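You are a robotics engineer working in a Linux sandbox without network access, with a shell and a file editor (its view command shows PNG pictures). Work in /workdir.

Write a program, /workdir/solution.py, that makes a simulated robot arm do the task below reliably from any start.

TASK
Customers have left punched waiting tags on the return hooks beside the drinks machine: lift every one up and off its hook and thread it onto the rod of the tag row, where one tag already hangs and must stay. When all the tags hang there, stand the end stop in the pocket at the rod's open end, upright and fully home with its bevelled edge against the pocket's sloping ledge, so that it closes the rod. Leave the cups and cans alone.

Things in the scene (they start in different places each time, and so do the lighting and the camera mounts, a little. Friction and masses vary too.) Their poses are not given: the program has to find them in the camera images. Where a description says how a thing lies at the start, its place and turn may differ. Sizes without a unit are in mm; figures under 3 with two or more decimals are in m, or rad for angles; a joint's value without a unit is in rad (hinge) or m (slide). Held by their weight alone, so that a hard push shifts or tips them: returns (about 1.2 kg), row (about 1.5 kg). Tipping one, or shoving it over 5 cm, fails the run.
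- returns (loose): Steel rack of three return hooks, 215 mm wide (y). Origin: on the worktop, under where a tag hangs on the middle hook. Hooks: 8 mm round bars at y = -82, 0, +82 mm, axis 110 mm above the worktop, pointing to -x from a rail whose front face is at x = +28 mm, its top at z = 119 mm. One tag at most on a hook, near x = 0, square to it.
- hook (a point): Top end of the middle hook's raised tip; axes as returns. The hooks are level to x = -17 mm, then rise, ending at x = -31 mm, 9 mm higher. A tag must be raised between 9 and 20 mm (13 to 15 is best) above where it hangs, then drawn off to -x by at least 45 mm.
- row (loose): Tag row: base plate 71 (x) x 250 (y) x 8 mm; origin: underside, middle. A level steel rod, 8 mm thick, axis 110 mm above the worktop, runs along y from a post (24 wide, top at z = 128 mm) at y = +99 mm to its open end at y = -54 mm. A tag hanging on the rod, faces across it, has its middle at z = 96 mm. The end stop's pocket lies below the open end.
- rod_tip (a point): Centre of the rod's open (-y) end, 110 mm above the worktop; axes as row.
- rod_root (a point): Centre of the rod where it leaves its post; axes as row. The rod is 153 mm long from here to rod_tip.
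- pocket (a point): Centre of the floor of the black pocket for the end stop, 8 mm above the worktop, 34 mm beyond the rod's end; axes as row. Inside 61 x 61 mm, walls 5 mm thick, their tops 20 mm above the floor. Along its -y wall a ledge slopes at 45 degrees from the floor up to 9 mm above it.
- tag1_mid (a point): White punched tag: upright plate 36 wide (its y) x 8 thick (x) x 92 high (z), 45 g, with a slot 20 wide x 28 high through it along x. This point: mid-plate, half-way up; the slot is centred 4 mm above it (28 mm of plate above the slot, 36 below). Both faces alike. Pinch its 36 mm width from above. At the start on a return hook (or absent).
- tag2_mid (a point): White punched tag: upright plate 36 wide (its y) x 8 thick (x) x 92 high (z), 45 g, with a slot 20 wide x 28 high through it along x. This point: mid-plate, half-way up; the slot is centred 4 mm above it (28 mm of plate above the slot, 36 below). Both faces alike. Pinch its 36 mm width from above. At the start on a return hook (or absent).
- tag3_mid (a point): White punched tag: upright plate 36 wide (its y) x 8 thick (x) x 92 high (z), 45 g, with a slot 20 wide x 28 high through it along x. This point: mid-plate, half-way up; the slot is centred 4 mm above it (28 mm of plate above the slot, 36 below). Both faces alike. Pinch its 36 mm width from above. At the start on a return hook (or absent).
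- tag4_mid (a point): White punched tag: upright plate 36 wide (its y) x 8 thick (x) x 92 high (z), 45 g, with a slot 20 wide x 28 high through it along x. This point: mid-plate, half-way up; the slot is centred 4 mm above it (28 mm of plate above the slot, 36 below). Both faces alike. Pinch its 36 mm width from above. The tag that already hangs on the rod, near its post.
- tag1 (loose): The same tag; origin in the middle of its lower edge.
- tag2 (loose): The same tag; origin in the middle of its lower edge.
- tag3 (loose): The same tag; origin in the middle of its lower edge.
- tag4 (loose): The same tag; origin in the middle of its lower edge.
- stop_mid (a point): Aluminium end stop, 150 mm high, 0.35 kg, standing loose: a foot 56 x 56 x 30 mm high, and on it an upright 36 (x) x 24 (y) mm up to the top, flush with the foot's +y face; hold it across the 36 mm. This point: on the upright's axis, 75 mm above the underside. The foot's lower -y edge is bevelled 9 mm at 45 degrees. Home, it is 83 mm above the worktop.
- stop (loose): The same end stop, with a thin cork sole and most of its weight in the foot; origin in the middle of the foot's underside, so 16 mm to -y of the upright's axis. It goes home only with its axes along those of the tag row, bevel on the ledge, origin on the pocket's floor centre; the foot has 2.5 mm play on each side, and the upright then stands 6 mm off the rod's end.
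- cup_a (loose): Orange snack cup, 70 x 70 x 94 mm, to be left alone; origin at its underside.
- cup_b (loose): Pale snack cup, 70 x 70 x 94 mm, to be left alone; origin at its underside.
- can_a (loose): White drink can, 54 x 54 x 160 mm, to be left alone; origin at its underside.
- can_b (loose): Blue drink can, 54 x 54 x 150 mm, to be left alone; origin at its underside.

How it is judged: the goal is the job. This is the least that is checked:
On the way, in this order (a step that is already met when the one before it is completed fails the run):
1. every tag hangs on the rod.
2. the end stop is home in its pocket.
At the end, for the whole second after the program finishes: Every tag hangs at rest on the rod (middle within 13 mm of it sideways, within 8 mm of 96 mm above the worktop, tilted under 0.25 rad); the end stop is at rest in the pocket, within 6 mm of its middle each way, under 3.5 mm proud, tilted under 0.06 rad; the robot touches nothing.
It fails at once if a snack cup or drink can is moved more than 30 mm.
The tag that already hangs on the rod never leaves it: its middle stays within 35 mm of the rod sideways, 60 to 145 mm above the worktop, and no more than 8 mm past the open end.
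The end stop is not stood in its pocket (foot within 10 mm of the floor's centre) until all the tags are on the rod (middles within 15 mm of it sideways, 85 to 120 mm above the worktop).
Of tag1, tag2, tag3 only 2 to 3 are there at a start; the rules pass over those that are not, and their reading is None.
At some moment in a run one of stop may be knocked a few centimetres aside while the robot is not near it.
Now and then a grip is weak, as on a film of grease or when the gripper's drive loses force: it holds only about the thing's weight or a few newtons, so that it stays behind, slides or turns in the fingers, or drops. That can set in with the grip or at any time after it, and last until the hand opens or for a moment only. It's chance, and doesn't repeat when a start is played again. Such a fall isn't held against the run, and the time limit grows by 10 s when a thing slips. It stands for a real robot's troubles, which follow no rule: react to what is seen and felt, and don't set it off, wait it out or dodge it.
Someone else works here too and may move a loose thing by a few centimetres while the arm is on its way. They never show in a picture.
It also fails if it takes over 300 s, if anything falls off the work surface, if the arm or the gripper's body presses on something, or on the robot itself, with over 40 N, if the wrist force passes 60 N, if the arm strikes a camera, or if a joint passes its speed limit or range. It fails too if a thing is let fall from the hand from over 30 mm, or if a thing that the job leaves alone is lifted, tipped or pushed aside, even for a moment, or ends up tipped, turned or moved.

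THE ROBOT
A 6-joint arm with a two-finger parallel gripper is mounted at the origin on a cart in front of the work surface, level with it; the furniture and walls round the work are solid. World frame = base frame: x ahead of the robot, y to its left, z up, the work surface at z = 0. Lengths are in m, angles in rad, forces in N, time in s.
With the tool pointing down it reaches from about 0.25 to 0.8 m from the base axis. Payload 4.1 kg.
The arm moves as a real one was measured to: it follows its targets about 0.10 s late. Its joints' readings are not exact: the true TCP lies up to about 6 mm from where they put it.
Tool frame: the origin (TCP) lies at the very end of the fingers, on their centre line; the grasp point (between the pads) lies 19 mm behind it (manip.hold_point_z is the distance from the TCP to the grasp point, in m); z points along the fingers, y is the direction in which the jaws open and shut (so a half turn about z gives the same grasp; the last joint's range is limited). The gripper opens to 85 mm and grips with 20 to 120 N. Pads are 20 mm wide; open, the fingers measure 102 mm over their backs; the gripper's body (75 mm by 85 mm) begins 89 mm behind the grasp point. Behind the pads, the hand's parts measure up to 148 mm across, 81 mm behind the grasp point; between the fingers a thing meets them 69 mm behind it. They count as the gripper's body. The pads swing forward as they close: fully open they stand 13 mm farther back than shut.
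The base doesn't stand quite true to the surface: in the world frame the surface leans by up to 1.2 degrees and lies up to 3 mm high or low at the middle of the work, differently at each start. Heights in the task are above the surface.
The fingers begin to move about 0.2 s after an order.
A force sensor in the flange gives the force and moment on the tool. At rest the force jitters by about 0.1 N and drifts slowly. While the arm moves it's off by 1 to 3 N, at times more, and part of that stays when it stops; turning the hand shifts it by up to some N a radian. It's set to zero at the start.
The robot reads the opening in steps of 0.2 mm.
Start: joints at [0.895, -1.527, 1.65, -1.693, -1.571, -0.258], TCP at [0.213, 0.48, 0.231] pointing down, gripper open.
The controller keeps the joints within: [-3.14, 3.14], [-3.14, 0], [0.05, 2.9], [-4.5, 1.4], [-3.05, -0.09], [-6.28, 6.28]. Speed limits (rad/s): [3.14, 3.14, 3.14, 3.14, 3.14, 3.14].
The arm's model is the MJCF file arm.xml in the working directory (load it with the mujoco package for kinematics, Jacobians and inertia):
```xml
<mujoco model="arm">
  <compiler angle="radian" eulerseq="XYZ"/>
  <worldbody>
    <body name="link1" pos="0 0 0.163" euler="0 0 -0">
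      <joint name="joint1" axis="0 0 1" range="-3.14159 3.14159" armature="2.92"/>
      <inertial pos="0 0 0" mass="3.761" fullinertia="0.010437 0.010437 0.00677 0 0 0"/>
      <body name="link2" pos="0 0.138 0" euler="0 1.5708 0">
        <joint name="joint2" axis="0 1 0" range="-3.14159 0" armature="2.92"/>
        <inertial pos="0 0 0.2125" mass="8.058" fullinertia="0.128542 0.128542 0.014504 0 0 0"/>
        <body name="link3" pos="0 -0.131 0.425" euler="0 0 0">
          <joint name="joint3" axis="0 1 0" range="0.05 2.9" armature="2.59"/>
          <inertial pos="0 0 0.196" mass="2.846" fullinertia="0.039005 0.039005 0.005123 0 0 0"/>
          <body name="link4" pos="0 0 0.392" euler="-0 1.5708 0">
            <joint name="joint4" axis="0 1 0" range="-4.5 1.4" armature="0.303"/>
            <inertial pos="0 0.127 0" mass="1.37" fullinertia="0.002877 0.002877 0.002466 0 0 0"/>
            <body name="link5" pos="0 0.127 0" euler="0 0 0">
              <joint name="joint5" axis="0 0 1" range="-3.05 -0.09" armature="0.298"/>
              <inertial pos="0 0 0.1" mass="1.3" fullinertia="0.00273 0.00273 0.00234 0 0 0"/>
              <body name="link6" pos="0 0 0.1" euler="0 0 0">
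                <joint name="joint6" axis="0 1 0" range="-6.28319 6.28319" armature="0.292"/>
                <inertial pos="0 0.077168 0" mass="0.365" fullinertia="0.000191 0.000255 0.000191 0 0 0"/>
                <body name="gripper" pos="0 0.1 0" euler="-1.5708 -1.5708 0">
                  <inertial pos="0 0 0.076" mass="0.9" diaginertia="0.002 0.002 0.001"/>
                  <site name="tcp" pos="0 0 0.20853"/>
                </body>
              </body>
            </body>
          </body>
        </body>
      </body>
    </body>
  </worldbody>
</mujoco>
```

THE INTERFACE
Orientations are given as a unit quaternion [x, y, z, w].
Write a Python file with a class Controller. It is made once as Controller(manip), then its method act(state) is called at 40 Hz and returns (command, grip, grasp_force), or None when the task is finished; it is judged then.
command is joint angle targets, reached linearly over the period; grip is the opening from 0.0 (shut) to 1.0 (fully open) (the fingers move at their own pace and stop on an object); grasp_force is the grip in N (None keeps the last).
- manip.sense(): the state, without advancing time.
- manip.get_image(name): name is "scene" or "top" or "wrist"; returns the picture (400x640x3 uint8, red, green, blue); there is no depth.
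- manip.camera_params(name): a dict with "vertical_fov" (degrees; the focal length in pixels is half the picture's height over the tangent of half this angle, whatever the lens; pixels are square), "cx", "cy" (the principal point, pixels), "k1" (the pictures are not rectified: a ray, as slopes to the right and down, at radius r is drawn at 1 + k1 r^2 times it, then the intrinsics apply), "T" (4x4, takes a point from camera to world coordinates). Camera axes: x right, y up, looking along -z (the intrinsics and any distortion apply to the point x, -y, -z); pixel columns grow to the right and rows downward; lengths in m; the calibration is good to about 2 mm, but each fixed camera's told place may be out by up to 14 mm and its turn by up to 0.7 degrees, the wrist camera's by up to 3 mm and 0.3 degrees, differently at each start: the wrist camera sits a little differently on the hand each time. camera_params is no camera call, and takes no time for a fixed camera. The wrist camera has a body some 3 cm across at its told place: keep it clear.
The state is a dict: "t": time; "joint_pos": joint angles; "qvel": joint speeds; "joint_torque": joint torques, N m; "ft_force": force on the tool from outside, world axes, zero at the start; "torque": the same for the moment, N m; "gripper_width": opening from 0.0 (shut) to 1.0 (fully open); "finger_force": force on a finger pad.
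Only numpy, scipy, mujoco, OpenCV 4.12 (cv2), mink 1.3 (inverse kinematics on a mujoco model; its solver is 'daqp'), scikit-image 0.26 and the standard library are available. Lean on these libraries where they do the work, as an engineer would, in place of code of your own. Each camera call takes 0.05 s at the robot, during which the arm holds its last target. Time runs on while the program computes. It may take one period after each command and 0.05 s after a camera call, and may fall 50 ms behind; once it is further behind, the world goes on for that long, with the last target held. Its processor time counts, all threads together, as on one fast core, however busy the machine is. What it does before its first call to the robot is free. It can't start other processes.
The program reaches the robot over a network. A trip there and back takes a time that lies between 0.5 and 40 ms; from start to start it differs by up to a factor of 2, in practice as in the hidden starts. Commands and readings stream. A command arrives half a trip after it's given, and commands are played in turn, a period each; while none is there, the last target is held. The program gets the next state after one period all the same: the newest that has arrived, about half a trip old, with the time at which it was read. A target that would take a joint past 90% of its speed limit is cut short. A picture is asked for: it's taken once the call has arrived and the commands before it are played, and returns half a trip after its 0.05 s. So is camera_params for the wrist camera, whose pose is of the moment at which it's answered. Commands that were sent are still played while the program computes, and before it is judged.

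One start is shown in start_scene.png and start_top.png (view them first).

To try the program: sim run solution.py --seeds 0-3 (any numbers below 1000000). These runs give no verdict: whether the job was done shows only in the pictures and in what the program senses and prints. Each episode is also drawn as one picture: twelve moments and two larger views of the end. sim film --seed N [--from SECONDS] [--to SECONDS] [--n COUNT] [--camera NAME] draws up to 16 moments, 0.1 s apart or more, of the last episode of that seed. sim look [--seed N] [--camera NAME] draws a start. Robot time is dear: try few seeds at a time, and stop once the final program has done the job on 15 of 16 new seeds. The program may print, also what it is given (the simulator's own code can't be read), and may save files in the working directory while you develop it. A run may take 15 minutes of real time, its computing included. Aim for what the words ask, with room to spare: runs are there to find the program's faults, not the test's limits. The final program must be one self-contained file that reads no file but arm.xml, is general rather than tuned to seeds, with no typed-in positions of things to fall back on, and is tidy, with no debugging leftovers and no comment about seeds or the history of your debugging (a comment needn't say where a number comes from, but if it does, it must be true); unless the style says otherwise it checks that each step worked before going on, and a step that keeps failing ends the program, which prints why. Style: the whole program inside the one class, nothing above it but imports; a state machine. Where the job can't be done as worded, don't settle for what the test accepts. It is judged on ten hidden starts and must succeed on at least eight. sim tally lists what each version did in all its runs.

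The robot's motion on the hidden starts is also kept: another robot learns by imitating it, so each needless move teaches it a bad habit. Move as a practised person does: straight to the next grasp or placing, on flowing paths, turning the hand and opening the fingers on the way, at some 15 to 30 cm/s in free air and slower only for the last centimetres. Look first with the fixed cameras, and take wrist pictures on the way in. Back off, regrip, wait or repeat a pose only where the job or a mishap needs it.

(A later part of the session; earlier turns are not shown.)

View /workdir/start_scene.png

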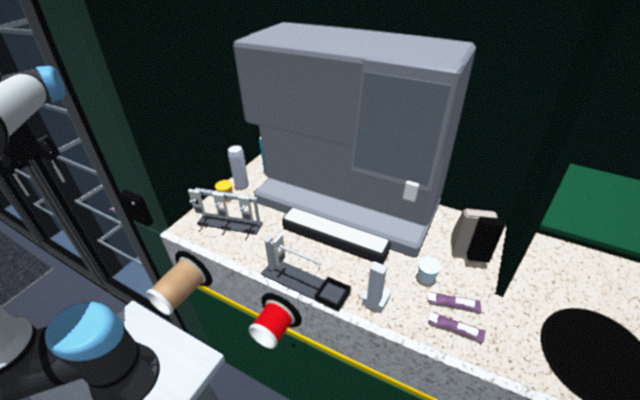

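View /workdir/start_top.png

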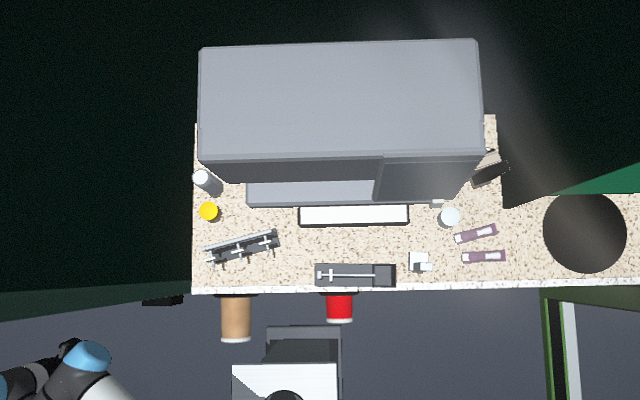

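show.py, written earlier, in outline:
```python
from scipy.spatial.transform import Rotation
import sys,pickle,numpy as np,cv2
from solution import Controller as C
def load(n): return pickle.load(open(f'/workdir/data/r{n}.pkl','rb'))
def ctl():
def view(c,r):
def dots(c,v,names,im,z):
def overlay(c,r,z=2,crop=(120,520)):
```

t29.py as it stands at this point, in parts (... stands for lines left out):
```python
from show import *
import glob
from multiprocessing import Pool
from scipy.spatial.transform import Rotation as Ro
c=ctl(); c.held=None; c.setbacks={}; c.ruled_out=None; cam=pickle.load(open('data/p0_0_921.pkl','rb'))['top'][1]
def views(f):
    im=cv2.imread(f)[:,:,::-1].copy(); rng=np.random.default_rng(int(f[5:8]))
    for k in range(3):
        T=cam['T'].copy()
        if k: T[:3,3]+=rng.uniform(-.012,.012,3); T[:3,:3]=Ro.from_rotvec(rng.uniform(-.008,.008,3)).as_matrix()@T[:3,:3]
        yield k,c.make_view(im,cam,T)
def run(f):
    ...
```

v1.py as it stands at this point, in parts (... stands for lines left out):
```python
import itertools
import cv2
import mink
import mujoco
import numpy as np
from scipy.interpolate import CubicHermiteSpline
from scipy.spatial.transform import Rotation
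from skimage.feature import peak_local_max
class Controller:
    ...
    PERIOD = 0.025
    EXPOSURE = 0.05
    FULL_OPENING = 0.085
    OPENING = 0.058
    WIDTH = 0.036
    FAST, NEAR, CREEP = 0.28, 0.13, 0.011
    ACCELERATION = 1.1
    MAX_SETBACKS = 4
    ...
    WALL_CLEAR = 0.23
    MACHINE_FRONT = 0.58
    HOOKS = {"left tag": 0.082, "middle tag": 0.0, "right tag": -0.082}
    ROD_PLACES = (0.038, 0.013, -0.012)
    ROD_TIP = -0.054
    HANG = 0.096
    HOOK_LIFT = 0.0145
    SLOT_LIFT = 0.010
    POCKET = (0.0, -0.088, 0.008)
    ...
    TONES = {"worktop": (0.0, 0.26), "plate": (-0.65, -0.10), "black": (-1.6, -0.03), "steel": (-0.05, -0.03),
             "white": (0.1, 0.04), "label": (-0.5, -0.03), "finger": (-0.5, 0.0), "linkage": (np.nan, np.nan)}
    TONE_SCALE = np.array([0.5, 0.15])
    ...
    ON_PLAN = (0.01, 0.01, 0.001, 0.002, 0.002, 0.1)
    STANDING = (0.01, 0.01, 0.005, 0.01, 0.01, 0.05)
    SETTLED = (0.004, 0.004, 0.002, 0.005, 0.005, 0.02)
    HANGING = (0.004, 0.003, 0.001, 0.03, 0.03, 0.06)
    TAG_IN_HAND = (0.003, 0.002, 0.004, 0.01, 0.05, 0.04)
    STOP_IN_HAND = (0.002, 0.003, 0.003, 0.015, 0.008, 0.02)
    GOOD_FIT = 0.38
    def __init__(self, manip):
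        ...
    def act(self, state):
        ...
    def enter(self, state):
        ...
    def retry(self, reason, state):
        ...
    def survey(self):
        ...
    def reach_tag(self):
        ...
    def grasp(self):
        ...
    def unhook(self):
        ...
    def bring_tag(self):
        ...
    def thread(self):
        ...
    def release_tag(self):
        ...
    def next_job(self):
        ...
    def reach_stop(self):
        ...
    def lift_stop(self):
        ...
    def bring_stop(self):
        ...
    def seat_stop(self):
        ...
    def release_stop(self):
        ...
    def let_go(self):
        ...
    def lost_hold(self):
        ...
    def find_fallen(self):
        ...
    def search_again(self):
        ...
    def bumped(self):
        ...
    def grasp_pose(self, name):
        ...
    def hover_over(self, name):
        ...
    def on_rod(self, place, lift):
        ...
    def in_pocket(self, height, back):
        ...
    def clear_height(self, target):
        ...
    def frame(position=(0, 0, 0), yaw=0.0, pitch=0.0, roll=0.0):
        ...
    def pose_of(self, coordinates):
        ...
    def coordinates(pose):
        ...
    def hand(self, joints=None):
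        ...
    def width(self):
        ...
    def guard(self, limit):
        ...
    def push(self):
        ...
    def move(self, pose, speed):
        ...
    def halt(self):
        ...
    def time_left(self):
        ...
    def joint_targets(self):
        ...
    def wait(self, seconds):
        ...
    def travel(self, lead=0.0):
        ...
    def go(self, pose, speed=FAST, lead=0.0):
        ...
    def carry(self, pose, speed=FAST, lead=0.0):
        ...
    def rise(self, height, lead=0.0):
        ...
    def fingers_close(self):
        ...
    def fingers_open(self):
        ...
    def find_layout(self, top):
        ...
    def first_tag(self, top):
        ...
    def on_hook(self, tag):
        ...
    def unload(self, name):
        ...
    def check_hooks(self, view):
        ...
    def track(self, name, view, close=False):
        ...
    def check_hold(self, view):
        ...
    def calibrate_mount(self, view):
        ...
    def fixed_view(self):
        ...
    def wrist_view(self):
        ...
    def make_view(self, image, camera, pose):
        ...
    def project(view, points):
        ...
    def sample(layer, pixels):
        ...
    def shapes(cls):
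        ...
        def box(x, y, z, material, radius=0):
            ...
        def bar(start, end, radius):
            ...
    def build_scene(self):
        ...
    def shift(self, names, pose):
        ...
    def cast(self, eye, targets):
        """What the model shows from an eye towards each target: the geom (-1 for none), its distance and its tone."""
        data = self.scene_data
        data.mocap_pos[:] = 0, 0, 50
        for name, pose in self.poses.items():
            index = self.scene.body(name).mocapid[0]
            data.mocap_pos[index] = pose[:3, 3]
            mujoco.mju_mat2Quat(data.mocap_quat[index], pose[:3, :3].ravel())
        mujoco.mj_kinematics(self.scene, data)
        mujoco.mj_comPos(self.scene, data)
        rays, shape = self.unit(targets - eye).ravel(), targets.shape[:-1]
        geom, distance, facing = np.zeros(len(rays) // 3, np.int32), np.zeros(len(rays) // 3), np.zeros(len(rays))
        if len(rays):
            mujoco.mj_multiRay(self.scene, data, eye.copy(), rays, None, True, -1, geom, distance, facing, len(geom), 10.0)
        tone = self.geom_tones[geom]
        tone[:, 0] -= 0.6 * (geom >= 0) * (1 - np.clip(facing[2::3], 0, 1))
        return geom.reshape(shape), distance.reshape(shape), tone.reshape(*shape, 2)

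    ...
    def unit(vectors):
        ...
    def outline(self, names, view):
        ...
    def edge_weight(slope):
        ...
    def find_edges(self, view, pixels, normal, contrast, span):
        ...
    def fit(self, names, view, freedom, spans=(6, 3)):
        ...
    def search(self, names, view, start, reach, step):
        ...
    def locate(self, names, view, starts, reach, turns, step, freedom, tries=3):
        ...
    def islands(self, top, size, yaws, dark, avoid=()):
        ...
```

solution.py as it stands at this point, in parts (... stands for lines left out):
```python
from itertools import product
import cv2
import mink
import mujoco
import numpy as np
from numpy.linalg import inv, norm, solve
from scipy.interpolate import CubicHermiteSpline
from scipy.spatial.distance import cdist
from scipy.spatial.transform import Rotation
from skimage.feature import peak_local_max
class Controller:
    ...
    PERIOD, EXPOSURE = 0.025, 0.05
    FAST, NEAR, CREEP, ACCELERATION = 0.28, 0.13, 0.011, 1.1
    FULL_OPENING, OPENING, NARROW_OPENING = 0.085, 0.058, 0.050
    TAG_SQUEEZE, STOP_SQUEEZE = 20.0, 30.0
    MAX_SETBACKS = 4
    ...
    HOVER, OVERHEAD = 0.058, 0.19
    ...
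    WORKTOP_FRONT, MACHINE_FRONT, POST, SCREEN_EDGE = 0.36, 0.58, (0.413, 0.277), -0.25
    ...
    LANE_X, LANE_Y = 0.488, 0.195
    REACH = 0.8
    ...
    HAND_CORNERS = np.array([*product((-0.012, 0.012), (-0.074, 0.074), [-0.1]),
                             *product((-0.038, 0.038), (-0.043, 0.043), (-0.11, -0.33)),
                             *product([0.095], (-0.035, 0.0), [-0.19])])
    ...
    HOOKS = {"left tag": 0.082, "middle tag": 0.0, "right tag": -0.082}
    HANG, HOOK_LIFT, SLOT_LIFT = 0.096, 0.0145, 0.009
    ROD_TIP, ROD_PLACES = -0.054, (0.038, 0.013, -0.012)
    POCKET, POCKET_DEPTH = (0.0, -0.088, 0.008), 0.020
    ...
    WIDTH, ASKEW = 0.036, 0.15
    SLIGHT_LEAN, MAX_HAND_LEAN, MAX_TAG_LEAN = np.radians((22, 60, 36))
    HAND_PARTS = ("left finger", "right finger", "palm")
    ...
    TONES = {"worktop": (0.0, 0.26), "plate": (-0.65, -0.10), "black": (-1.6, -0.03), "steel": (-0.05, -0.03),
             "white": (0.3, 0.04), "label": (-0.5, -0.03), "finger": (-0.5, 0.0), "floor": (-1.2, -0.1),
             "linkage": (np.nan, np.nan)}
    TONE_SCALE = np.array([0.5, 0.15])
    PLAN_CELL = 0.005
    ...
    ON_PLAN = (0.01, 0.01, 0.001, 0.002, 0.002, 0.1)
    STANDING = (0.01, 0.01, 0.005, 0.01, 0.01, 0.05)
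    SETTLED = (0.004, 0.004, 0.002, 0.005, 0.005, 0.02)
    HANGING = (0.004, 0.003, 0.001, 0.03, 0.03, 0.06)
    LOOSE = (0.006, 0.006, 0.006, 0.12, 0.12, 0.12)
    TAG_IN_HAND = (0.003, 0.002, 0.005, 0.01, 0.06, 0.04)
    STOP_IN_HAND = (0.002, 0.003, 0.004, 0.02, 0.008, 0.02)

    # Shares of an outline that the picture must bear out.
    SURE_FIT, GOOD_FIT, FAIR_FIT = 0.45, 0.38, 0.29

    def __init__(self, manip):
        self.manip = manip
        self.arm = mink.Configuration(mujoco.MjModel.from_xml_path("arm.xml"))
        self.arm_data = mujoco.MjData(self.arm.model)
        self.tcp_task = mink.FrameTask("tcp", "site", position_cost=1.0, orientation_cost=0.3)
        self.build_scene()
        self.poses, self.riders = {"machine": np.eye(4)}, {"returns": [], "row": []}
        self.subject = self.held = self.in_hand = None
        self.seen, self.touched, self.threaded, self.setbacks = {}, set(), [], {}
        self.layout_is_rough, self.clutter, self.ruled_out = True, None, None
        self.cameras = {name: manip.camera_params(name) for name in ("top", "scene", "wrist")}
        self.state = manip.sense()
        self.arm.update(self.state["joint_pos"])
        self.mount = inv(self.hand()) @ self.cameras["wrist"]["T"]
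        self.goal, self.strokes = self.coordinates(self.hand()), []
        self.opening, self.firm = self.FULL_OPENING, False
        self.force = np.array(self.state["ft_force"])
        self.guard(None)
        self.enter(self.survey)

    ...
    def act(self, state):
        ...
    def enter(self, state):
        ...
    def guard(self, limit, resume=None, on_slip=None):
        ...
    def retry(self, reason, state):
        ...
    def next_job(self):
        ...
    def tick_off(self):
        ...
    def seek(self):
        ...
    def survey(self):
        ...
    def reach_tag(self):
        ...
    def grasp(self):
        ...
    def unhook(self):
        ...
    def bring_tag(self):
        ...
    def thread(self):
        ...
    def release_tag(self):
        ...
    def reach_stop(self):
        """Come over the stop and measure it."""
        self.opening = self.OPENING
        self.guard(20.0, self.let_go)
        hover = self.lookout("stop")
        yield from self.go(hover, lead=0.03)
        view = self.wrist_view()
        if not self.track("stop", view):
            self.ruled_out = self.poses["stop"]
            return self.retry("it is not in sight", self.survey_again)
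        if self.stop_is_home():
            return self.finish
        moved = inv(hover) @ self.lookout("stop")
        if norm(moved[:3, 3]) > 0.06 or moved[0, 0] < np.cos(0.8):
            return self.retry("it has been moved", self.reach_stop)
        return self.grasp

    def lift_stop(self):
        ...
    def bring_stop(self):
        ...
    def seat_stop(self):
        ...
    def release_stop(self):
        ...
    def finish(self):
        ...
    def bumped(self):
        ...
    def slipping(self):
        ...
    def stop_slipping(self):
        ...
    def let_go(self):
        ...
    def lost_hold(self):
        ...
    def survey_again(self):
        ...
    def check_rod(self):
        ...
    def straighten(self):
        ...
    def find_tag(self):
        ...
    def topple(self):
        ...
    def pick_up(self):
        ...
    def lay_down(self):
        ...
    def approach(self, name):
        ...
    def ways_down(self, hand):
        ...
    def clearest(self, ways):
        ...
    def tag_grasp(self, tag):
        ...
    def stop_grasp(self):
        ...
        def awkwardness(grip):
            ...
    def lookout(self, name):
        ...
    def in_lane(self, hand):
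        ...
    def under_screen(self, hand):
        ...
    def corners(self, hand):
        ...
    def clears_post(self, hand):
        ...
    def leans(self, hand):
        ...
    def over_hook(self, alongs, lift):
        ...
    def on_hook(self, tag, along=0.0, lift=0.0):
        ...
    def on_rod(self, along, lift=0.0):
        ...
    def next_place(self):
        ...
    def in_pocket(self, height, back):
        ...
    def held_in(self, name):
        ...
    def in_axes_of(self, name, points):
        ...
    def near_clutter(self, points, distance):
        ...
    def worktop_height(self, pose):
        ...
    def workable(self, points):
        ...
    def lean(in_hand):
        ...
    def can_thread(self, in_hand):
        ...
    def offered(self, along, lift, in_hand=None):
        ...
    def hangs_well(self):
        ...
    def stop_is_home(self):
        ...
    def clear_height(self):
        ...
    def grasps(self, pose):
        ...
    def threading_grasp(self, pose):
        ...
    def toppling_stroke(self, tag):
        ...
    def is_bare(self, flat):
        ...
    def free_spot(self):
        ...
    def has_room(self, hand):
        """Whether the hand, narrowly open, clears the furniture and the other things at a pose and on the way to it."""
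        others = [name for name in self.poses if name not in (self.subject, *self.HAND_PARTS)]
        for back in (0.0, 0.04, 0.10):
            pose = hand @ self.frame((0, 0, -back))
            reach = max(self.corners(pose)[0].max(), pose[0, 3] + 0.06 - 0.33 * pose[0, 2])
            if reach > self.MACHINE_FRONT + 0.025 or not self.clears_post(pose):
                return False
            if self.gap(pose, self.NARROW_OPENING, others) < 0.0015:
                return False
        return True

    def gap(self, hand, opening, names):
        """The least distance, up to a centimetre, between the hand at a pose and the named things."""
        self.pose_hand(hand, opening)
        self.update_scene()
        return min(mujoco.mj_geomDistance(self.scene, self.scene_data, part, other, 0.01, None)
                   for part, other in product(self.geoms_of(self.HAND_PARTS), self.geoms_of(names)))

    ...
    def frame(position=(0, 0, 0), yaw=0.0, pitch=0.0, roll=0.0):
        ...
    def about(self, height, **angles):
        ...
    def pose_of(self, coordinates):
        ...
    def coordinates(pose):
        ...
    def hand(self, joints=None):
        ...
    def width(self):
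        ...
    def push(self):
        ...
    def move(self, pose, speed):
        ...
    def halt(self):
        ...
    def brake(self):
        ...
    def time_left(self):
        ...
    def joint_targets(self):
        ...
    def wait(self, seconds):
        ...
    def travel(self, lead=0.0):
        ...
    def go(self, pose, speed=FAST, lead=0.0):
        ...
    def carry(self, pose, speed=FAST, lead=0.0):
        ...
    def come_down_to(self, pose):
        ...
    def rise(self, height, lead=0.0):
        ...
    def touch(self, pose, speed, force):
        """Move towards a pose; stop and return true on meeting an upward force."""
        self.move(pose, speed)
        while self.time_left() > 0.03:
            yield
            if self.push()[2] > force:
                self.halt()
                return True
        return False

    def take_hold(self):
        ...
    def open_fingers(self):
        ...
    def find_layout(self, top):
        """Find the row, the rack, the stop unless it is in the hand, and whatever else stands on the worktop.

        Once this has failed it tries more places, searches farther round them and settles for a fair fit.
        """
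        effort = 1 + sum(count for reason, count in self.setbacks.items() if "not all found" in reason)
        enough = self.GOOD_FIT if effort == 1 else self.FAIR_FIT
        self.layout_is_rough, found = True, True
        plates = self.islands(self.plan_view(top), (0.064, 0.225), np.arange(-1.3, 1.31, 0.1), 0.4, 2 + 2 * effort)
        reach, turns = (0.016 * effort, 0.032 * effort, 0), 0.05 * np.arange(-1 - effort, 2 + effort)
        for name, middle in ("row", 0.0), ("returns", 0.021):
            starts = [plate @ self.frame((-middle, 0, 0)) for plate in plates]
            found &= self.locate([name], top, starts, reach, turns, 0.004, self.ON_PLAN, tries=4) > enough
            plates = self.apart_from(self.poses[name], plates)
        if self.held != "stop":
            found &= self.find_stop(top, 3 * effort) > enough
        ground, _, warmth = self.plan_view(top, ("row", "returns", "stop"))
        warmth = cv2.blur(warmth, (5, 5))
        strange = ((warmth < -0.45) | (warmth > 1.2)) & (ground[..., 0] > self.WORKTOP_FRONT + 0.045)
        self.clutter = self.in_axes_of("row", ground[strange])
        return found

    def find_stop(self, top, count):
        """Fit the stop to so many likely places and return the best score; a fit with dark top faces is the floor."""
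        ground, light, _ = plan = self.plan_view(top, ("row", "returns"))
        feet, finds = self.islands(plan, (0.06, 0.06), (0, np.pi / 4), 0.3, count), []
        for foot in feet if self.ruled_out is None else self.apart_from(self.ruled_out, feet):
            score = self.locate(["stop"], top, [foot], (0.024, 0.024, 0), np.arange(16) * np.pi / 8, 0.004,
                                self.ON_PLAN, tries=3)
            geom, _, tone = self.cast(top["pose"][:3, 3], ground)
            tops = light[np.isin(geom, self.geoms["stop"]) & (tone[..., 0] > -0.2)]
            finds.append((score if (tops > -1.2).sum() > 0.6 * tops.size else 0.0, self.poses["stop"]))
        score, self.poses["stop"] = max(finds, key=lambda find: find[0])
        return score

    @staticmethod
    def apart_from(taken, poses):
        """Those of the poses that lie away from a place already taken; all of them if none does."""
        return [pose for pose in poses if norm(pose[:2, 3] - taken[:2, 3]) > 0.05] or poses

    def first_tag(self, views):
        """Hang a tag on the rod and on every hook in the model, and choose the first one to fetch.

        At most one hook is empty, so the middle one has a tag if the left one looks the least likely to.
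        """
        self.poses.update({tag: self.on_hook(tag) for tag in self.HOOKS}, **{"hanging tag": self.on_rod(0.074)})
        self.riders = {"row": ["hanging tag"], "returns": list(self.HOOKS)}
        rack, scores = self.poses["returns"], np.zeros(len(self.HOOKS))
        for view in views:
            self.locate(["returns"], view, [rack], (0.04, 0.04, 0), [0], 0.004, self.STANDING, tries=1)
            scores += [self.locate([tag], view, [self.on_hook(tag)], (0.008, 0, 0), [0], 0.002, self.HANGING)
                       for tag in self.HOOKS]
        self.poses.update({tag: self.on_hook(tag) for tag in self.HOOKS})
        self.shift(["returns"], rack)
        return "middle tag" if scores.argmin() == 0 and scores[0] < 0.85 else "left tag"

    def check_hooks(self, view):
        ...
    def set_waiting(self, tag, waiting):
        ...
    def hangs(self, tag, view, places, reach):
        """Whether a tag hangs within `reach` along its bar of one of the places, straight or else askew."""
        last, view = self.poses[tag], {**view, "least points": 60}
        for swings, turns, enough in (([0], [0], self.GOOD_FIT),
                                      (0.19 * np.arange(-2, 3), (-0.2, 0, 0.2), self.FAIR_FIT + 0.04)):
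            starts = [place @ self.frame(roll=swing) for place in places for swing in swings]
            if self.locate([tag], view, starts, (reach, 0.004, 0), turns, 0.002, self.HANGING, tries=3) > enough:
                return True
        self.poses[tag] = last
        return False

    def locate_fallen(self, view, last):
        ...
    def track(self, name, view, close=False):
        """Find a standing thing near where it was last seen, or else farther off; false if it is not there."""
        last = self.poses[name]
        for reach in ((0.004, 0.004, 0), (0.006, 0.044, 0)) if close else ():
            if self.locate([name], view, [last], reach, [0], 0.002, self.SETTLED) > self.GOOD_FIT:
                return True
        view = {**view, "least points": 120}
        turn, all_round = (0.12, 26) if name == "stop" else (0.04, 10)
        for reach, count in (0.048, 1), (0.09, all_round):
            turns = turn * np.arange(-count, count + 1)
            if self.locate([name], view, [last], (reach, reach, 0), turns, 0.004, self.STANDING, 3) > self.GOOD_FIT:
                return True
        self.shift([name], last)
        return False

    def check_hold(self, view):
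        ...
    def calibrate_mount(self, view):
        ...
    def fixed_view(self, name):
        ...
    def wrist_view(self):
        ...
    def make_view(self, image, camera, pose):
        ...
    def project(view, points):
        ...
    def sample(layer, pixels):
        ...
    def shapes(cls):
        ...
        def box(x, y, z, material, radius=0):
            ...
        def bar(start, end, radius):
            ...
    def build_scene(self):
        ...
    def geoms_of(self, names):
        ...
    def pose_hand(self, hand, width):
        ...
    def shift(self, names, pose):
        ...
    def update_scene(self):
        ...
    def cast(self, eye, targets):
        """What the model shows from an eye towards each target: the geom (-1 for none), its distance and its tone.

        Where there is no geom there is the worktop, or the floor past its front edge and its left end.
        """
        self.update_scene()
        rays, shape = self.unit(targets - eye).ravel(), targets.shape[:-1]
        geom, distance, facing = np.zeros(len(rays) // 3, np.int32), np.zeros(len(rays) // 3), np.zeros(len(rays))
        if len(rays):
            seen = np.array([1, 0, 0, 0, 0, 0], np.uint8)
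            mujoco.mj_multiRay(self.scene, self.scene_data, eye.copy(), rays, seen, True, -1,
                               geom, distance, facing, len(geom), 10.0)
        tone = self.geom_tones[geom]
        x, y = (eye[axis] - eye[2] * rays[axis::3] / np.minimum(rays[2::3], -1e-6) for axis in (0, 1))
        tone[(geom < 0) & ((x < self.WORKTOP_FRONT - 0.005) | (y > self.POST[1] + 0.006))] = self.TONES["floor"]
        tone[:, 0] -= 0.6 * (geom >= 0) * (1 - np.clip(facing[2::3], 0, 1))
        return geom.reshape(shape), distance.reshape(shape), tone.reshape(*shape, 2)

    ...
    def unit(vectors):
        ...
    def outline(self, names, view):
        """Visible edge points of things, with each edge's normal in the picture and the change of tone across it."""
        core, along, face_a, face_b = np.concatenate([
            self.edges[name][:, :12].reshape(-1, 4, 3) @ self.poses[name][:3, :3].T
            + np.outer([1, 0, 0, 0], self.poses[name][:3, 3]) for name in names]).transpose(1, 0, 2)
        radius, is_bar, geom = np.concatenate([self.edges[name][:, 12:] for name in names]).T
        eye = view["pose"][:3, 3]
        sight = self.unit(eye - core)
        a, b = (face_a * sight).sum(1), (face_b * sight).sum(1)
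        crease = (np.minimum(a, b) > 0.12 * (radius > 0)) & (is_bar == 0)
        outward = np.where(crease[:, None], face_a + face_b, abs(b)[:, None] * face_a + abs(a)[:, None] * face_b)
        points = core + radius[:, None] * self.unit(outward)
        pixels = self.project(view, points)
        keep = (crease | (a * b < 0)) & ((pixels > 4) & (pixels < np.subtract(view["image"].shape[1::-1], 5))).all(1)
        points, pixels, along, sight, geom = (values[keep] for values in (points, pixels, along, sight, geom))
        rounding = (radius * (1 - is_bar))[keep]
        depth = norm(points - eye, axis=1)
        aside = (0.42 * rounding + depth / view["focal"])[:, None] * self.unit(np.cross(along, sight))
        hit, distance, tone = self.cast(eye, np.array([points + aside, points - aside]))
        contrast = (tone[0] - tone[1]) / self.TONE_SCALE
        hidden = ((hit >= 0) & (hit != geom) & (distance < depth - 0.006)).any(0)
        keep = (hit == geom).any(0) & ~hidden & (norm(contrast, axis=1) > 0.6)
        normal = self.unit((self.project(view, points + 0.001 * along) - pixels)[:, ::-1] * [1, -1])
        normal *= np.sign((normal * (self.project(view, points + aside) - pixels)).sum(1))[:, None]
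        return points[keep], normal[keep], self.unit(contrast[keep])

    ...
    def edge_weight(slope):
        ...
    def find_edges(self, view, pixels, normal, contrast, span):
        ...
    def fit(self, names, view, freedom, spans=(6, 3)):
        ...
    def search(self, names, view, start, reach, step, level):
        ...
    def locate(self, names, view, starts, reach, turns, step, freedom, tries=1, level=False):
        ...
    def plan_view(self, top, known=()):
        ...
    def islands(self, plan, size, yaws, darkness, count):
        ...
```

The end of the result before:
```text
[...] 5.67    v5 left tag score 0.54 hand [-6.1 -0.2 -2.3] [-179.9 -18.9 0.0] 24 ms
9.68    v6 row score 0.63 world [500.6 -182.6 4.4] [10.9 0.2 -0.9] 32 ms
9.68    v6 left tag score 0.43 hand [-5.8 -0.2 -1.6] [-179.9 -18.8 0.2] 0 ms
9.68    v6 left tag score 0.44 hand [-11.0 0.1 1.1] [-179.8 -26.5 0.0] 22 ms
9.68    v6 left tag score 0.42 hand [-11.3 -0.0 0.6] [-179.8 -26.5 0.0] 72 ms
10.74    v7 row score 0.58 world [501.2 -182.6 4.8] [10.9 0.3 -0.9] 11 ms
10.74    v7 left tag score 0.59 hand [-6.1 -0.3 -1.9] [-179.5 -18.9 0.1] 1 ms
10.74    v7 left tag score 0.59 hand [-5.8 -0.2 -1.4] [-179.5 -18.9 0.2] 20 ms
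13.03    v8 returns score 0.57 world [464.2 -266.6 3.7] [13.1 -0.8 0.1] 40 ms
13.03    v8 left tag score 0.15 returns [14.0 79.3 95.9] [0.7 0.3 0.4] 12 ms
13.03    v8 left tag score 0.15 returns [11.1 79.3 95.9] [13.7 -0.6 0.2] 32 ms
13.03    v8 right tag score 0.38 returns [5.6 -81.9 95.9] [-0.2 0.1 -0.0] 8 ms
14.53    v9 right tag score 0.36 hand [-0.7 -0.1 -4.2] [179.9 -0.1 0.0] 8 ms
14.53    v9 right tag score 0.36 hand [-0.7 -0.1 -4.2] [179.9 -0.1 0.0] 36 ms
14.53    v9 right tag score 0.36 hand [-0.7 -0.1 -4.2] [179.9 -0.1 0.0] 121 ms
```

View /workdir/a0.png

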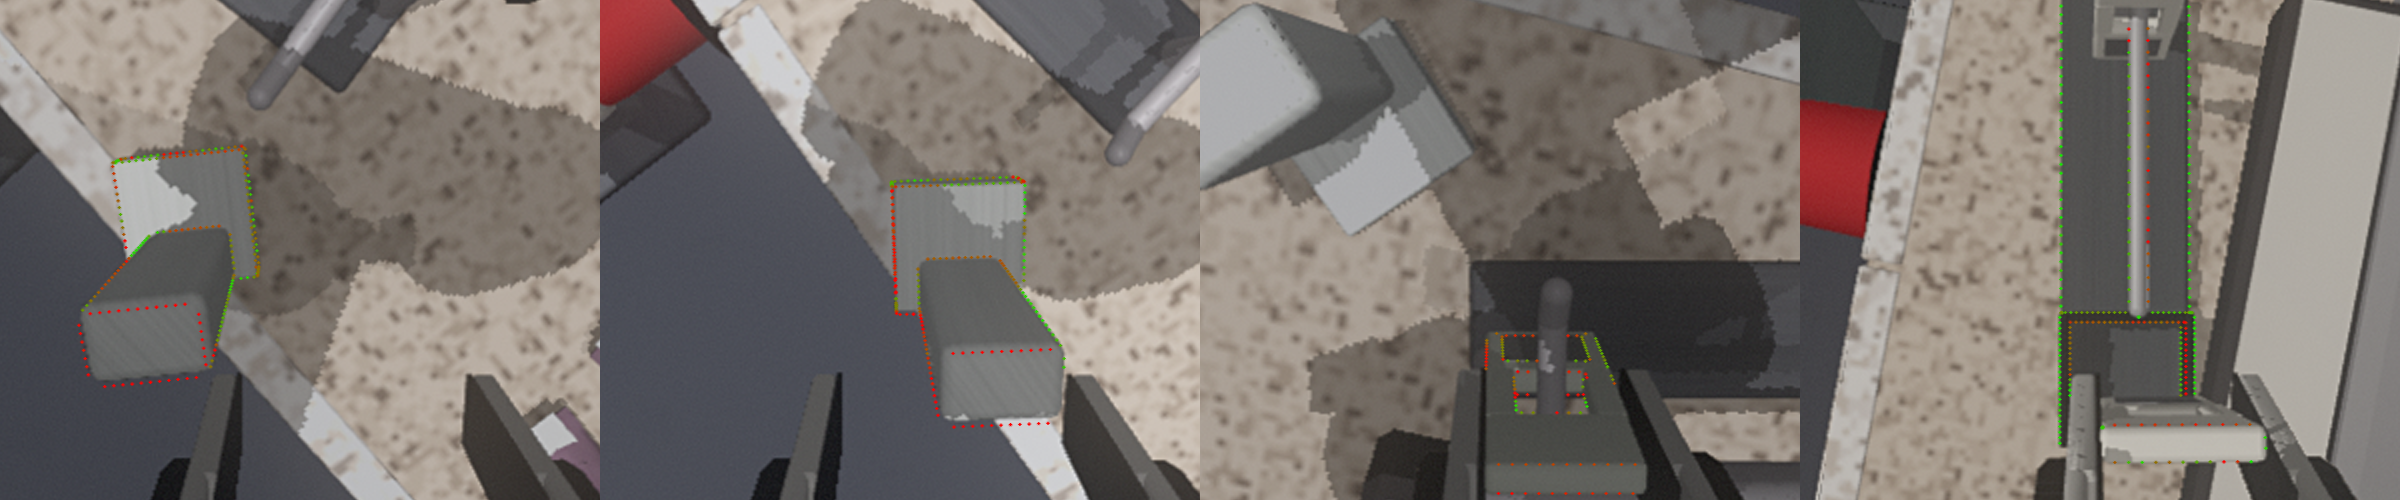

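```bash
cd /workdir && export OMP_NUM_THREADS=1 OPENBLAS_NUM_THREADS=1; cat > t38.py <<'E'
from show import *
import glob
from multiprocessing import Pool
c=ctl(); base=c.locate
def run(f):
    out=[]; rng=np.random.default_rng(int(f[6:-4]))
    for k,v in enumerate(load(f[6:-4])['views']):
        if v['state']!='reach_stop' or not v['fits'] or not all(n in c.edges for n in v['before']) or v['fits'][-1][2]<.33: continue
        w={**view(c,v),'least points':120}; P=v['fits'][-1][1]; S=P['stop']; turns=.12*np.arange(-26,27)
        for far in (0,1):
            a=rng.uniform(0,6.28); r=.16 if far else .06
            c.poses=dict(P); c.riders={'row':[],'returns':[]}; last=c.frame((r*np.cos(a),r*np.sin(a),0))@S@c.frame(yaw=rng.uniform(-3,3))
            s=c.locate(['stop'],w,[last],(.09,.09,0),turns,.004,c.STANDING,3); E=np.linalg.inv(S)@c.poses['stop']
            out.append((s,np.linalg.norm(E[:2,3])<.004 and E[0,0]>.99,far,int(f[6:-4]),k,np.linalg.norm(E[:2,3])*1000))
    return out
with Pool(4) as p: R=np.array(sum(p.map(run,sorted(glob.glob('data/r*.pkl'))),[]))
print('right',np.sort(R[R[:,1]==1,0])[:10],(R[:,1]==1).sum()); W=R[R[:,1]==0]; print('wrong',len(W)); print(W[np.argsort(-W[:,0])[:8]])
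E
python3 t38.py
```

```text
right [0.47 0.47 0.51 0.55 0.56 0.57 0.57 0.59 0.59 0.6 ] 35
wrong 41
[[    0.47     0.       1.    7486.      18.     139.59]
 [    0.33     0.       0.   10284.      20.      13.84]
 [    0.23     0.       0.    4934.      20.       0.54]
 [    0.23     0.       1.    5205.      24.     185.58]
 [    0.23     0.       1.    7490.      18.     133.66]
 [    0.22     0.       1.    2428.      13.      79.5 ]
 [    0.2      0.       1.    9854.      18.      91.29]
 [    0.2      0.       1.    6920.      13.     193.09]]
```

```bash
cd /workdir && cat > t39.py <<'E'
from show import *
c=ctl(); v=load(7486)['views'][18]; P=v['fits'][-1][1]; S=P['stop']; w={**view(c,v),'least points':120}; o=cv2.resize(v['im'][:,:,::-1],None,fx=2,fy=2); best=(0,None)
for a in np.arange(8)*np.pi/4:
    c.poses=dict(P); s=c.locate(['stop'],w,[c.frame((.16*np.cos(a),.16*np.sin(a),0))@S],(.09,.09,0),.12*np.arange(-26,27),.004,c.STANDING,3)
    if np.linalg.norm((c.poses['stop']-S)[:2,3])>.02: print(round(s,2),c.poses['stop'][:3,3],len(c.outline(['stop'],w)[0])); best=max(best,(s,c.poses['stop']),key=lambda x:x[0])
c.poses['stop']=best[1]; dots(c,w,['stop'],o,2); cv2.imwrite('a0.png',o); print(S[:3,3],v['fits'][-1][2])
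E
python3 t39.py
```

View /workdir/a0.png

```text
0.23 [ 0.6  -0.45  0.01] 157
0.02 [ 0.65 -0.37  0.01] 47
0.22 [ 0.59 -0.36  0.01] 87
0.26 [ 0.45 -0.37  0.01] 141
0.22 [ 0.42 -0.36  0.  ] 129
0.2 [ 0.36 -0.61  0.01] 173
0.08 [ 0.57 -0.53  0.  ] 59
0.0 [ 0.63 -0.56  0.  ] 0
[ 0.51 -0.44  0.  ] 0.6164445220934776
```

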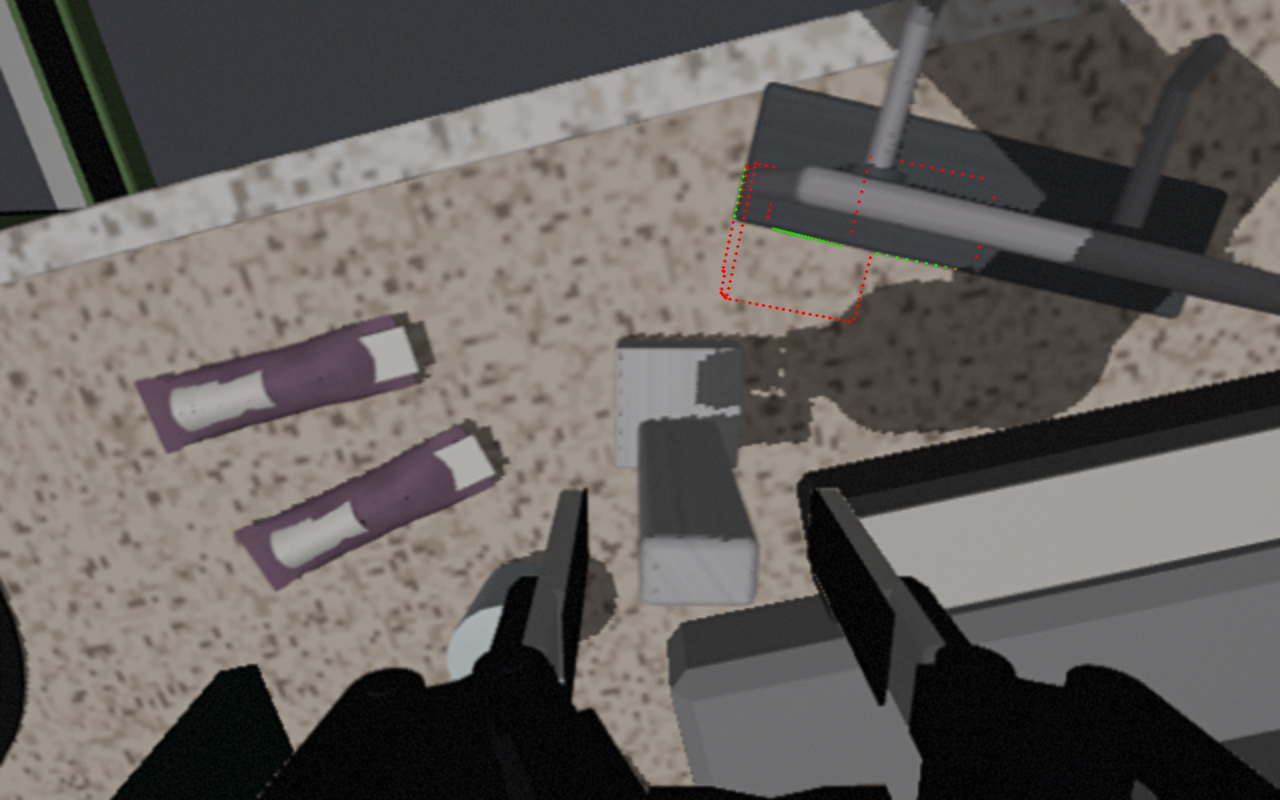

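```bash
cd /workdir && python3 - <<'E'
s=open('solution.py').read()
def rep(a,b):
    global s
    assert s.count(a)==1,(s.count(a),a)
    s=s.replace(a,b)
def between(a,b,new):
    global s
    i=s.index(a); j=s.index(b,i); s=s[:i]+new+s[j:]
rep("SURE_FIT, GOOD_FIT, FAIR_FIT = 0.45, 0.38, 0.29","SURE_FIT, GOOD_FIT, PASSABLE_FIT, FAIR_FIT = 0.45, 0.38, 0.33, 0.29")
rep("self.FAIR_FIT + 0.04","self.PASSABLE_FIT")
between("        for reach, count in (0.048, 1)","                return True\n        self.shift([name], last)",'''        for reach, count, tries, enough in (0.048, 1, 3, self.GOOD_FIT), (0.09, all_round, 6, self.PASSABLE_FIT):
            turns = turn * np.arange(-count, count + 1)
            if self.locate([name], view, [last], (reach, reach, 0), turns, 0.004, self.STANDING, tries) > enough:
''')
rep("self.layout_is_rough, self.clutter, self.ruled_out = True, None, None","self.layout_is_rough, self.clutter, self.missed_at = True, None, []")
rep('self.ruled_out = self.poses["stop"]','self.missed_at.append(self.poses["stop"][:2, 3])')
rep("            plates = self.apart_from(self.poses[name], plates)\n","            plates = [plate for plate in plates if norm((plate - self.poses[name])[:2, 3]) > 0.05] or plates\n")
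between("    def find_stop(self","    def first_tag",'''    def find_stop(self, top, count):
        """Fit the stop to so many likely places, keep the best fit and return its score.

        A fit with dark top faces is on the floor, and a place loses favour each time the stop is missed there.
        """
        ground, light, _ = plan = self.plan_view(top, ("row", "returns"))
        finds, turns = [], np.arange(16) * np.pi / 8
        for foot in self.islands(plan, (0.06, 0.06), (0, np.pi / 4), 0.3, count):
            score = self.locate(["stop"], top, [foot], (0.024, 0.024, 0), turns, 0.004, self.ON_PLAN, tries=3)
            geom, _, tone = self.cast(top["pose"][:3, 3], ground)
            tops = light[np.isin(geom, self.geoms["stop"]) & (tone[..., 0] > -0.2)]
            score *= (tops > -1.2).sum() > 0.6 * tops.size
            misses = sum(norm(self.poses["stop"][:2, 3] - place) < 0.04 for place in self.missed_at)
            finds.append((score - 0.1 * misses, score, self.poses["stop"]))
        _, score, self.poses["stop"] = max(finds, key=lambda find: find[0])
        return score

''')
open('solution.py','w').write(s)
E
awk 'length>120{print FILENAME": "FNR}' solution.py; grep -n "ruled_out\|apart_from" solution.py; sed -i 's/c.ruled_out=None/c.missed_at=[]/' t29.py; export OMP_NUM_THREADS=1 OPENBLAS_NUM_THREADS=1; python3 t32.py; python3 - <<'E'
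from show import *
c=ctl(); D=load(10284); c.held=None; c.setbacks={}
for k in (13,15,18,20,22):
    v=D['views'][k]; c.poses=dict(v['before']); c.riders={'row':[],'returns':[]}; w=view(c,v); c.pose_hand(w['hand'],.058); ok=c.track('stop',w); print(k,ok,c.poses['stop'][:3,3]*1000,round(c.fit(['stop'],w,c.SETTLED),2))
for k,n in((14,1),(16,1),(16,2)):
    v=D['views'][k]; c.poses=dict(v['before']); c.missed_at=[np.array([.39,-.36])]*n; print(k,n,c.find_layout(view(c,v)),c.poses['stop'][:3,3])
E
```

```text
first-try fails [[114.     0.     0.     1.     0.69   0.65   0.36   0.34   0.94   0.38  -0.4    0.47   0.07   0.45  -0.24   0.31   0.  ]
 [114.     1.     0.     1.     0.69   0.64   0.37   0.3    0.94   0.39  -0.4    0.47   0.06   0.45  -0.25   0.36   0.  ]
 [139.     1.     0.     1.     0.63   0.51   0.34   0.34   1.     0.36  -0.37   0.45  -0.18   0.4    0.15   0.32   0.  ]
 [194.     2.     0.     1.     0.59   0.54   0.33   0.32   1.     0.45  -0.64   0.37  -0.13   0.43   0.08   0.35   0.  ]
 [409.     0.     0.     1.     0.72   0.59   0.35   0.35   0.76   0.57  -0.09   0.45  -0.23   0.52   0.09   0.4    0.  ]
 [409.     1.     0.     1.     0.7    0.61   0.35   0.34   1.     0.38  -0.45   0.45  -0.22   0.52   0.1    0.33   0.  ]
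 [409.     2.     0.     1.     0.71   0.54   0.35   0.35   0.68   0.55  -0.35   0.44  -0.21   0.51   0.11   0.31   0.  ]
 [457.     0.     0.     1.     0.59   0.53   0.36   0.34   0.82   0.55  -0.08   0.38  -0.22   0.49   0.14   0.4    0.  ]
 [457.     1.     0.     1.     0.57   0.53   0.36   0.35   0.89   0.55  -0.07   0.39  -0.21   0.49   0.15   0.38   0.  ]
 [457.     2.     0.     1.     0.64   0.56   0.35   0.33   1.     0.36  -0.46   0.38  -0.23   0.49   0.13   0.38   0.  ]
 [459.     0.     0.     1.     0.69   0.67   0.37   0.35   1.     0.4   -0.47   0.42  -0.25   0.5    0.16   0.35   0.  ]
 [479.     0.     0.     1.     0.52   0.37   0.58   0.32   0.96   0.42  -0.46   0.43  -0.22   0.42   0.11   0.36   0.  ]
 [479.     1.     0.     1.     0.51   0.37   0.58   0.34   0.96   0.42  -0.45   0.43  -0.21   0.42   0.12   0.29   0.  ]
 [479.     2.     0.     1.     0.51   0.38   0.59   0.31   0.97   0.42  -0.45   0.44  -0.21   0.42   0.12   0.33   0.  ]]
fails []
cols: row rack stop rival bright
[[ 0.4   0.37  0.33  0.    0.68  0.34 -0.64  0.37 -0.29  0.34 -0.3   0.15  0.  ]
 [ 0.49  0.41  0.36  0.    0.91  0.36 -0.48  0.38 -0.28  0.36 -0.28  0.21  0.  ]
 [ 0.52  0.48  0.41  0.    0.96  0.38 -0.47  0.39 -0.25  0.39 -0.26  0.25  0.  ]
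 [ 0.63  0.61  0.57  0.31  1.    0.42 -0.41  0.44 -0.12  0.45  0.08  0.32  0.  ]
 [ 0.73  0.7   0.68  0.36  1.    0.49 -0.31  0.5   0.16  0.51  0.17  0.4   0.  ]
 [ 0.78  0.78  0.72  0.45  1.    0.57 -0.07  0.56  0.18  0.53  0.2   0.44  0.  ]]
least margins
[[409.     0.     0.     1.     0.72   0.59   0.35   0.35   0.76   0.57  -0.09   0.45  -0.23   0.52   0.09   0.4    0.  ]
 [409.     2.     0.     1.     0.71   0.54   0.35   0.35   0.68   0.55  -0.35   0.44  -0.21   0.51   0.11   0.31   0.  ]
 [139.     1.     0.     1.     0.63   0.51   0.34   0.34   1.     0.36  -0.37   0.45  -0.18   0.4    0.15   0.32   0.  ]
 [457.     1.     0.     1.     0.57   0.53   0.36   0.35   0.89   0.55  -0.07   0.39  -0.21   0.49   0.15   0.38   0.  ]
 [194.     2.     0.     1.     0.59   0.54   0.33   0.32   1.     0.45  -0.64   0.37  -0.13   0.43   0.08   0.35   0.  ]]
spread 194.0 [[ 0.37 -0.33  0.39 -0.12  0.44  0.08]
 [ 0.38 -0.32  0.4  -0.11  0.45  0.09]
 [ 0.45 -0.64  0.37 -0.13  0.43  0.08]]
spread 409.0 [[ 0.57 -0.09  0.45 -0.23  0.52  0.09]
 [ 0.38 -0.45  0.45 -0.22  0.52  0.1 ]
 [ 0.55 -0.35  0.44 -0.21  0.51  0.11]]
spread 457.0 [[ 0.55 -0.08  0.38 -0.22  0.49  0.14]
 [ 0.55 -0.07  0.39 -0.21  0.49  0.15]
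 [ 0.36 -0.46  0.38 -0.23  0.49  0.13]]
13 True [ 394.75 -369.29   -5.72] 0.46
15 True [ 395.5  -369.94    1.21] 0.37
18 False [ 586.13 -558.86   -0.04] 0.07
20 True [ 394.67 -369.24    3.22] 0.48
22 True [ 394.03 -369.01    2.1 ] 0.46
14 1 True [ 0.39 -0.36 -0.  ]
16 1 True [ 0.39 -0.36 -0.  ]
16 2 True [ 0.39 -0.36 -0.  ]
```

```bash
cd /workdir && python3 - <<'E'
s=open('solution.py').read()
def rep(a,b):
    global s
    assert s.count(a)==1,(s.count(a),a)
    s=s.replace(a,b)
def between(a,b,new):
    global s
    i=s.index(a); j=s.index(b,i); s=s[:i]+new+s[j:]
between('''        """What the model shows from an eye''',"        self.update_scene()",'''        """What the model shows from an eye towards each target: the geom (-1 for none), its distance and its tone."""
''')
between("        x, y = (eye[axis] - eye[2]","        tone[:, 0] -= 0.6","")
rep('''        contrast = (tone[0] - tone[1]) / self.TONE_SCALE
''','''        # Only the wrist camera's pose is known well enough to tell where the floor shows past the worktop's edges.
        if "hand" in view:
            x, y, _ = (eye - sight * eye[2] / np.maximum(sight[:, 2:], 1e-6)).T
            tone[(hit < 0) & ((x < self.WORKTOP_FRONT - 0.005) | (y > self.POST[1] + 0.006))] = self.TONES["floor"]
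        contrast = (tone[0] - tone[1]) / self.TONE_SCALE
''')
open('solution.py','w').write(s)
E
awk 'length>120{print FILENAME": "FNR}' solution.py; export OMP_NUM_THREADS=1 OPENBLAS_NUM_THREADS=1; python3 t32.py; python3 t26.py | tail -1; python3 - <<'E'
from show import *
c=ctl(); D=load(10284); c.held=None; c.setbacks={}
for k in (13,15,18,20,22):
    v=D['views'][k]; c.poses=dict(v['before']); c.riders={'row':[],'returns':[]}; w=view(c,v); c.pose_hand(w['hand'],.058); ok=c.track('stop',w); print(k,ok,c.poses['stop'][:3,3]*1000,round(c.fit(['stop'],w,c.SETTLED),2))
for k,n in((14,1),(16,1),(16,2)):
    v=D['views'][k]; c.poses=dict(v['before']); c.missed_at=[np.array([.39,-.36])]*n; w=view(c,v); del w['hand']; print(k,n,c.find_layout(w),c.poses['stop'][:3,3])
E
diff v8.py solution.py
```

```text
first-try fails [[114.     1.     0.     1.     0.69   0.64   0.38   0.3    0.95   0.39  -0.4    0.47   0.06   0.45  -0.25   0.31   0.  ]
 [459.     0.     0.     1.     0.69   0.68   0.37   0.35   1.     0.4   -0.47   0.42  -0.25   0.5    0.16   0.36   0.  ]
 [459.     2.     0.     1.     0.63   0.66   0.38   0.35   1.     0.38  -0.46   0.41  -0.25   0.48   0.16   0.35   0.  ]
 [479.     0.     0.     1.     0.52   0.38   0.58   0.32   0.96   0.42  -0.46   0.43  -0.22   0.42   0.11   0.37   0.  ]
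 [479.     1.     0.     1.     0.51   0.38   0.58   0.34   0.96   0.42  -0.45   0.43  -0.21   0.42   0.12   0.31   0.  ]]
fails []
cols: row rack stop rival bright
[[ 0.4   0.38  0.37  0.    0.78  0.34 -0.5   0.37 -0.29  0.34 -0.3   0.18  0.  ]
 [ 0.49  0.43  0.39  0.    0.94  0.36 -0.48  0.38 -0.28  0.36 -0.28  0.2   0.  ]
 [ 0.54  0.49  0.45  0.    0.97  0.38 -0.47  0.39 -0.25  0.39 -0.26  0.24  0.  ]
 [ 0.64  0.61  0.57  0.31  1.    0.42 -0.41  0.44 -0.12  0.45  0.08  0.31  0.  ]
 [ 0.73  0.71  0.68  0.36  1.    0.49 -0.31  0.5   0.16  0.51  0.17  0.39  0.  ]
 [ 0.78  0.78  0.72  0.45  1.    0.52 -0.26  0.56  0.18  0.53  0.2   0.43  0.06]]
least margins
[[447.     2.     1.     1.     0.57   0.63   0.45   0.44   0.97   0.49  -0.43   0.41   0.14   0.42  -0.24   0.28   0.  ]
 [459.     0.     0.     1.     0.69   0.68   0.37   0.35   1.     0.4   -0.47   0.42  -0.25   0.5    0.16   0.36   0.  ]
 [447.     1.     1.     1.     0.58   0.63   0.47   0.45   0.98   0.48  -0.44   0.4    0.13   0.41  -0.25   0.35   0.  ]
 [447.     0.     1.     1.     0.59   0.63   0.48   0.45   0.97   0.48  -0.45   0.4    0.12   0.41  -0.26   0.34   0.  ]
 [459.     2.     0.     1.     0.63   0.66   0.38   0.35   1.     0.38  -0.46   0.41  -0.25   0.48   0.16   0.35   0.  ]]
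 present(173) [0.37 0.38 0.41 0.53] empty(90) [0.27 0.27 0.23 0.17] hand(260) [0.2  0.3  0.44 0.55] rod(76) [0.38 0.38 0.39 0.53]
13 True [ 394.74 -369.29   -5.78] 0.46
15 True [ 395.45 -369.9     1.36] 0.36
18 False [ 586.13 -558.86   -0.04] 0.07
20 True [ 394.67 -369.24    3.22] 0.48
22 True [ 393.87 -369.1     2.67] 0.44
14 1 True [ 0.39 -0.36 -0.  ]
16 1 True [ 0.39 -0.36 -0.  ]
16 2 True [ 0.39 -0.36 -0.  ]
61c61,62
<              "white": (0.3, 0.04), "label": (-0.5, -0.03), "finger": (-0.5, 0.0), "linkage": (np.nan, np.nan)}
---
>              "white": (0.3, 0.04), "label": (-0.5, -0.03), "finger": (-0.5, 0.0), "floor": (-1.2, -0.1),
>              "linkage": (np.nan, np.nan)}
75c76
<     SURE_FIT, GOOD_FIT, FAIR_FIT = 0.45, 0.38, 0.29
---
>     SURE_FIT, GOOD_FIT, PASSABLE_FIT, FAIR_FIT = 0.45, 0.38, 0.33, 0.29
86c87
<         self.layout_is_rough, self.clutter, self.ruled_out = True, None, None
---
>         self.layout_is_rough, self.clutter, self.missed_at = True, None, []
286c287
<             self.ruled_out = self.poses["stop"]
---
>             self.missed_at.append(self.poses["stop"][:2, 3])
905c906
<             plates = self.apart_from(self.poses[name], plates)
---
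>             plates = [plate for plate in plates if norm((plate - self.poses[name])[:2, 3]) > 0.05] or plates
915c916,919
<         """Fit the stop to so many likely places and return the best score; a fit with dark top faces is the floor."""
---
>         """Fit the stop to so many likely places, keep the best fit and return its score.
> 
>         A fit with dark top faces is on the floor, and a place loses favour each time the stop is missed there.
>         """
917,920c921,923
<         feet, finds = self.islands(plan, (0.06, 0.06), (0, np.pi / 4), 0.3, count), []
<         for foot in feet if self.ruled_out is None else self.apart_from(self.ruled_out, feet):
<             score = self.locate(["stop"], top, [foot], (0.024, 0.024, 0), np.arange(16) * np.pi / 8, 0.004,
<                                 self.ON_PLAN, tries=3)
---
>         finds, turns = [], np.arange(16) * np.pi / 8
>         for foot in self.islands(plan, (0.06, 0.06), (0, np.pi / 4), 0.3, count):
>             score = self.locate(["stop"], top, [foot], (0.024, 0.024, 0), turns, 0.004, self.ON_PLAN, tries=3)
923,924c926,929
<             finds.append((score if (tops > -1.2).sum() > 0.6 * tops.size else 0.0, self.poses["stop"]))
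<         score, self.poses["stop"] = max(finds, key=lambda find: find[0])
---
>             score *= (tops > -1.2).sum() > 0.6 * tops.size
>             misses = sum(norm(self.poses["stop"][:2, 3] - place) < 0.04 for place in self.missed_at)
>             finds.append((score - 0.1 * misses, score, self.poses["stop"]))
>         _, score, self.poses["stop"] = max(finds, key=lambda find: find[0])
927,931d931
<     @staticmethod
<     def apart_from(taken, poses):
<         """Those of the poses that lie away from a place already taken; all of them if none does."""
<         return [pose for pose in poses if norm(pose[:2, 3] - taken[:2, 3]) > 0.05] or poses
< 
967c967
<                                       (0.19 * np.arange(-2, 3), (-0.2, 0, 0.2), self.FAIR_FIT + 0.04)):
---
>                                       (0.19 * np.arange(-2, 3), (-0.2, 0, 0.2), self.PASSABLE_FIT)):
999c999
<         for reach, count in (0.048, 1), (0.09, all_round):
---
>         for reach, count, tries, enough in (0.048, 1, 3, self.GOOD_FIT), (0.09, all_round, 6, self.PASSABLE_FIT):
1001c1001
<             if self.locate([name], view, [last], (reach, reach, 0), turns, 0.004, self.STANDING, 3) > self.GOOD_FIT:
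---
>             if self.locate([name], view, [last], (reach, reach, 0), turns, 0.004, self.STANDING, tries) > enough:
1175,1178c1175
<         """What the model shows from an eye towards each target: the geom (-1 for none), its distance and its tone.
< 
<         Where there is no geom there is the worktop, or darkness past its left end.
<         """
---
>         """What the model shows from an eye towards each target: the geom (-1 for none), its distance and its tone."""
1187,1188d1183
<         past_end = eye[1] - eye[2] * rays[1::3] / np.minimum(rays[2::3], -1e-6) > self.POST[1] + 0.006
<         tone[(geom < 0) & past_end] = self.TONES["black"]
1214a1210,1213
>         # Only the wrist camera's pose is known well enough to tell where the floor shows past the worktop's edges.
>         if "hand" in view:
>             x, y, _ = (eye - sight * eye[2] / np.maximum(sight[:, 2:], 1e-6)).T
>             tone[(hit < 0) & ((x < self.WORKTOP_FRONT - 0.005) | (y > self.POST[1] + 0.006))] = self.TONES["floor"]
```

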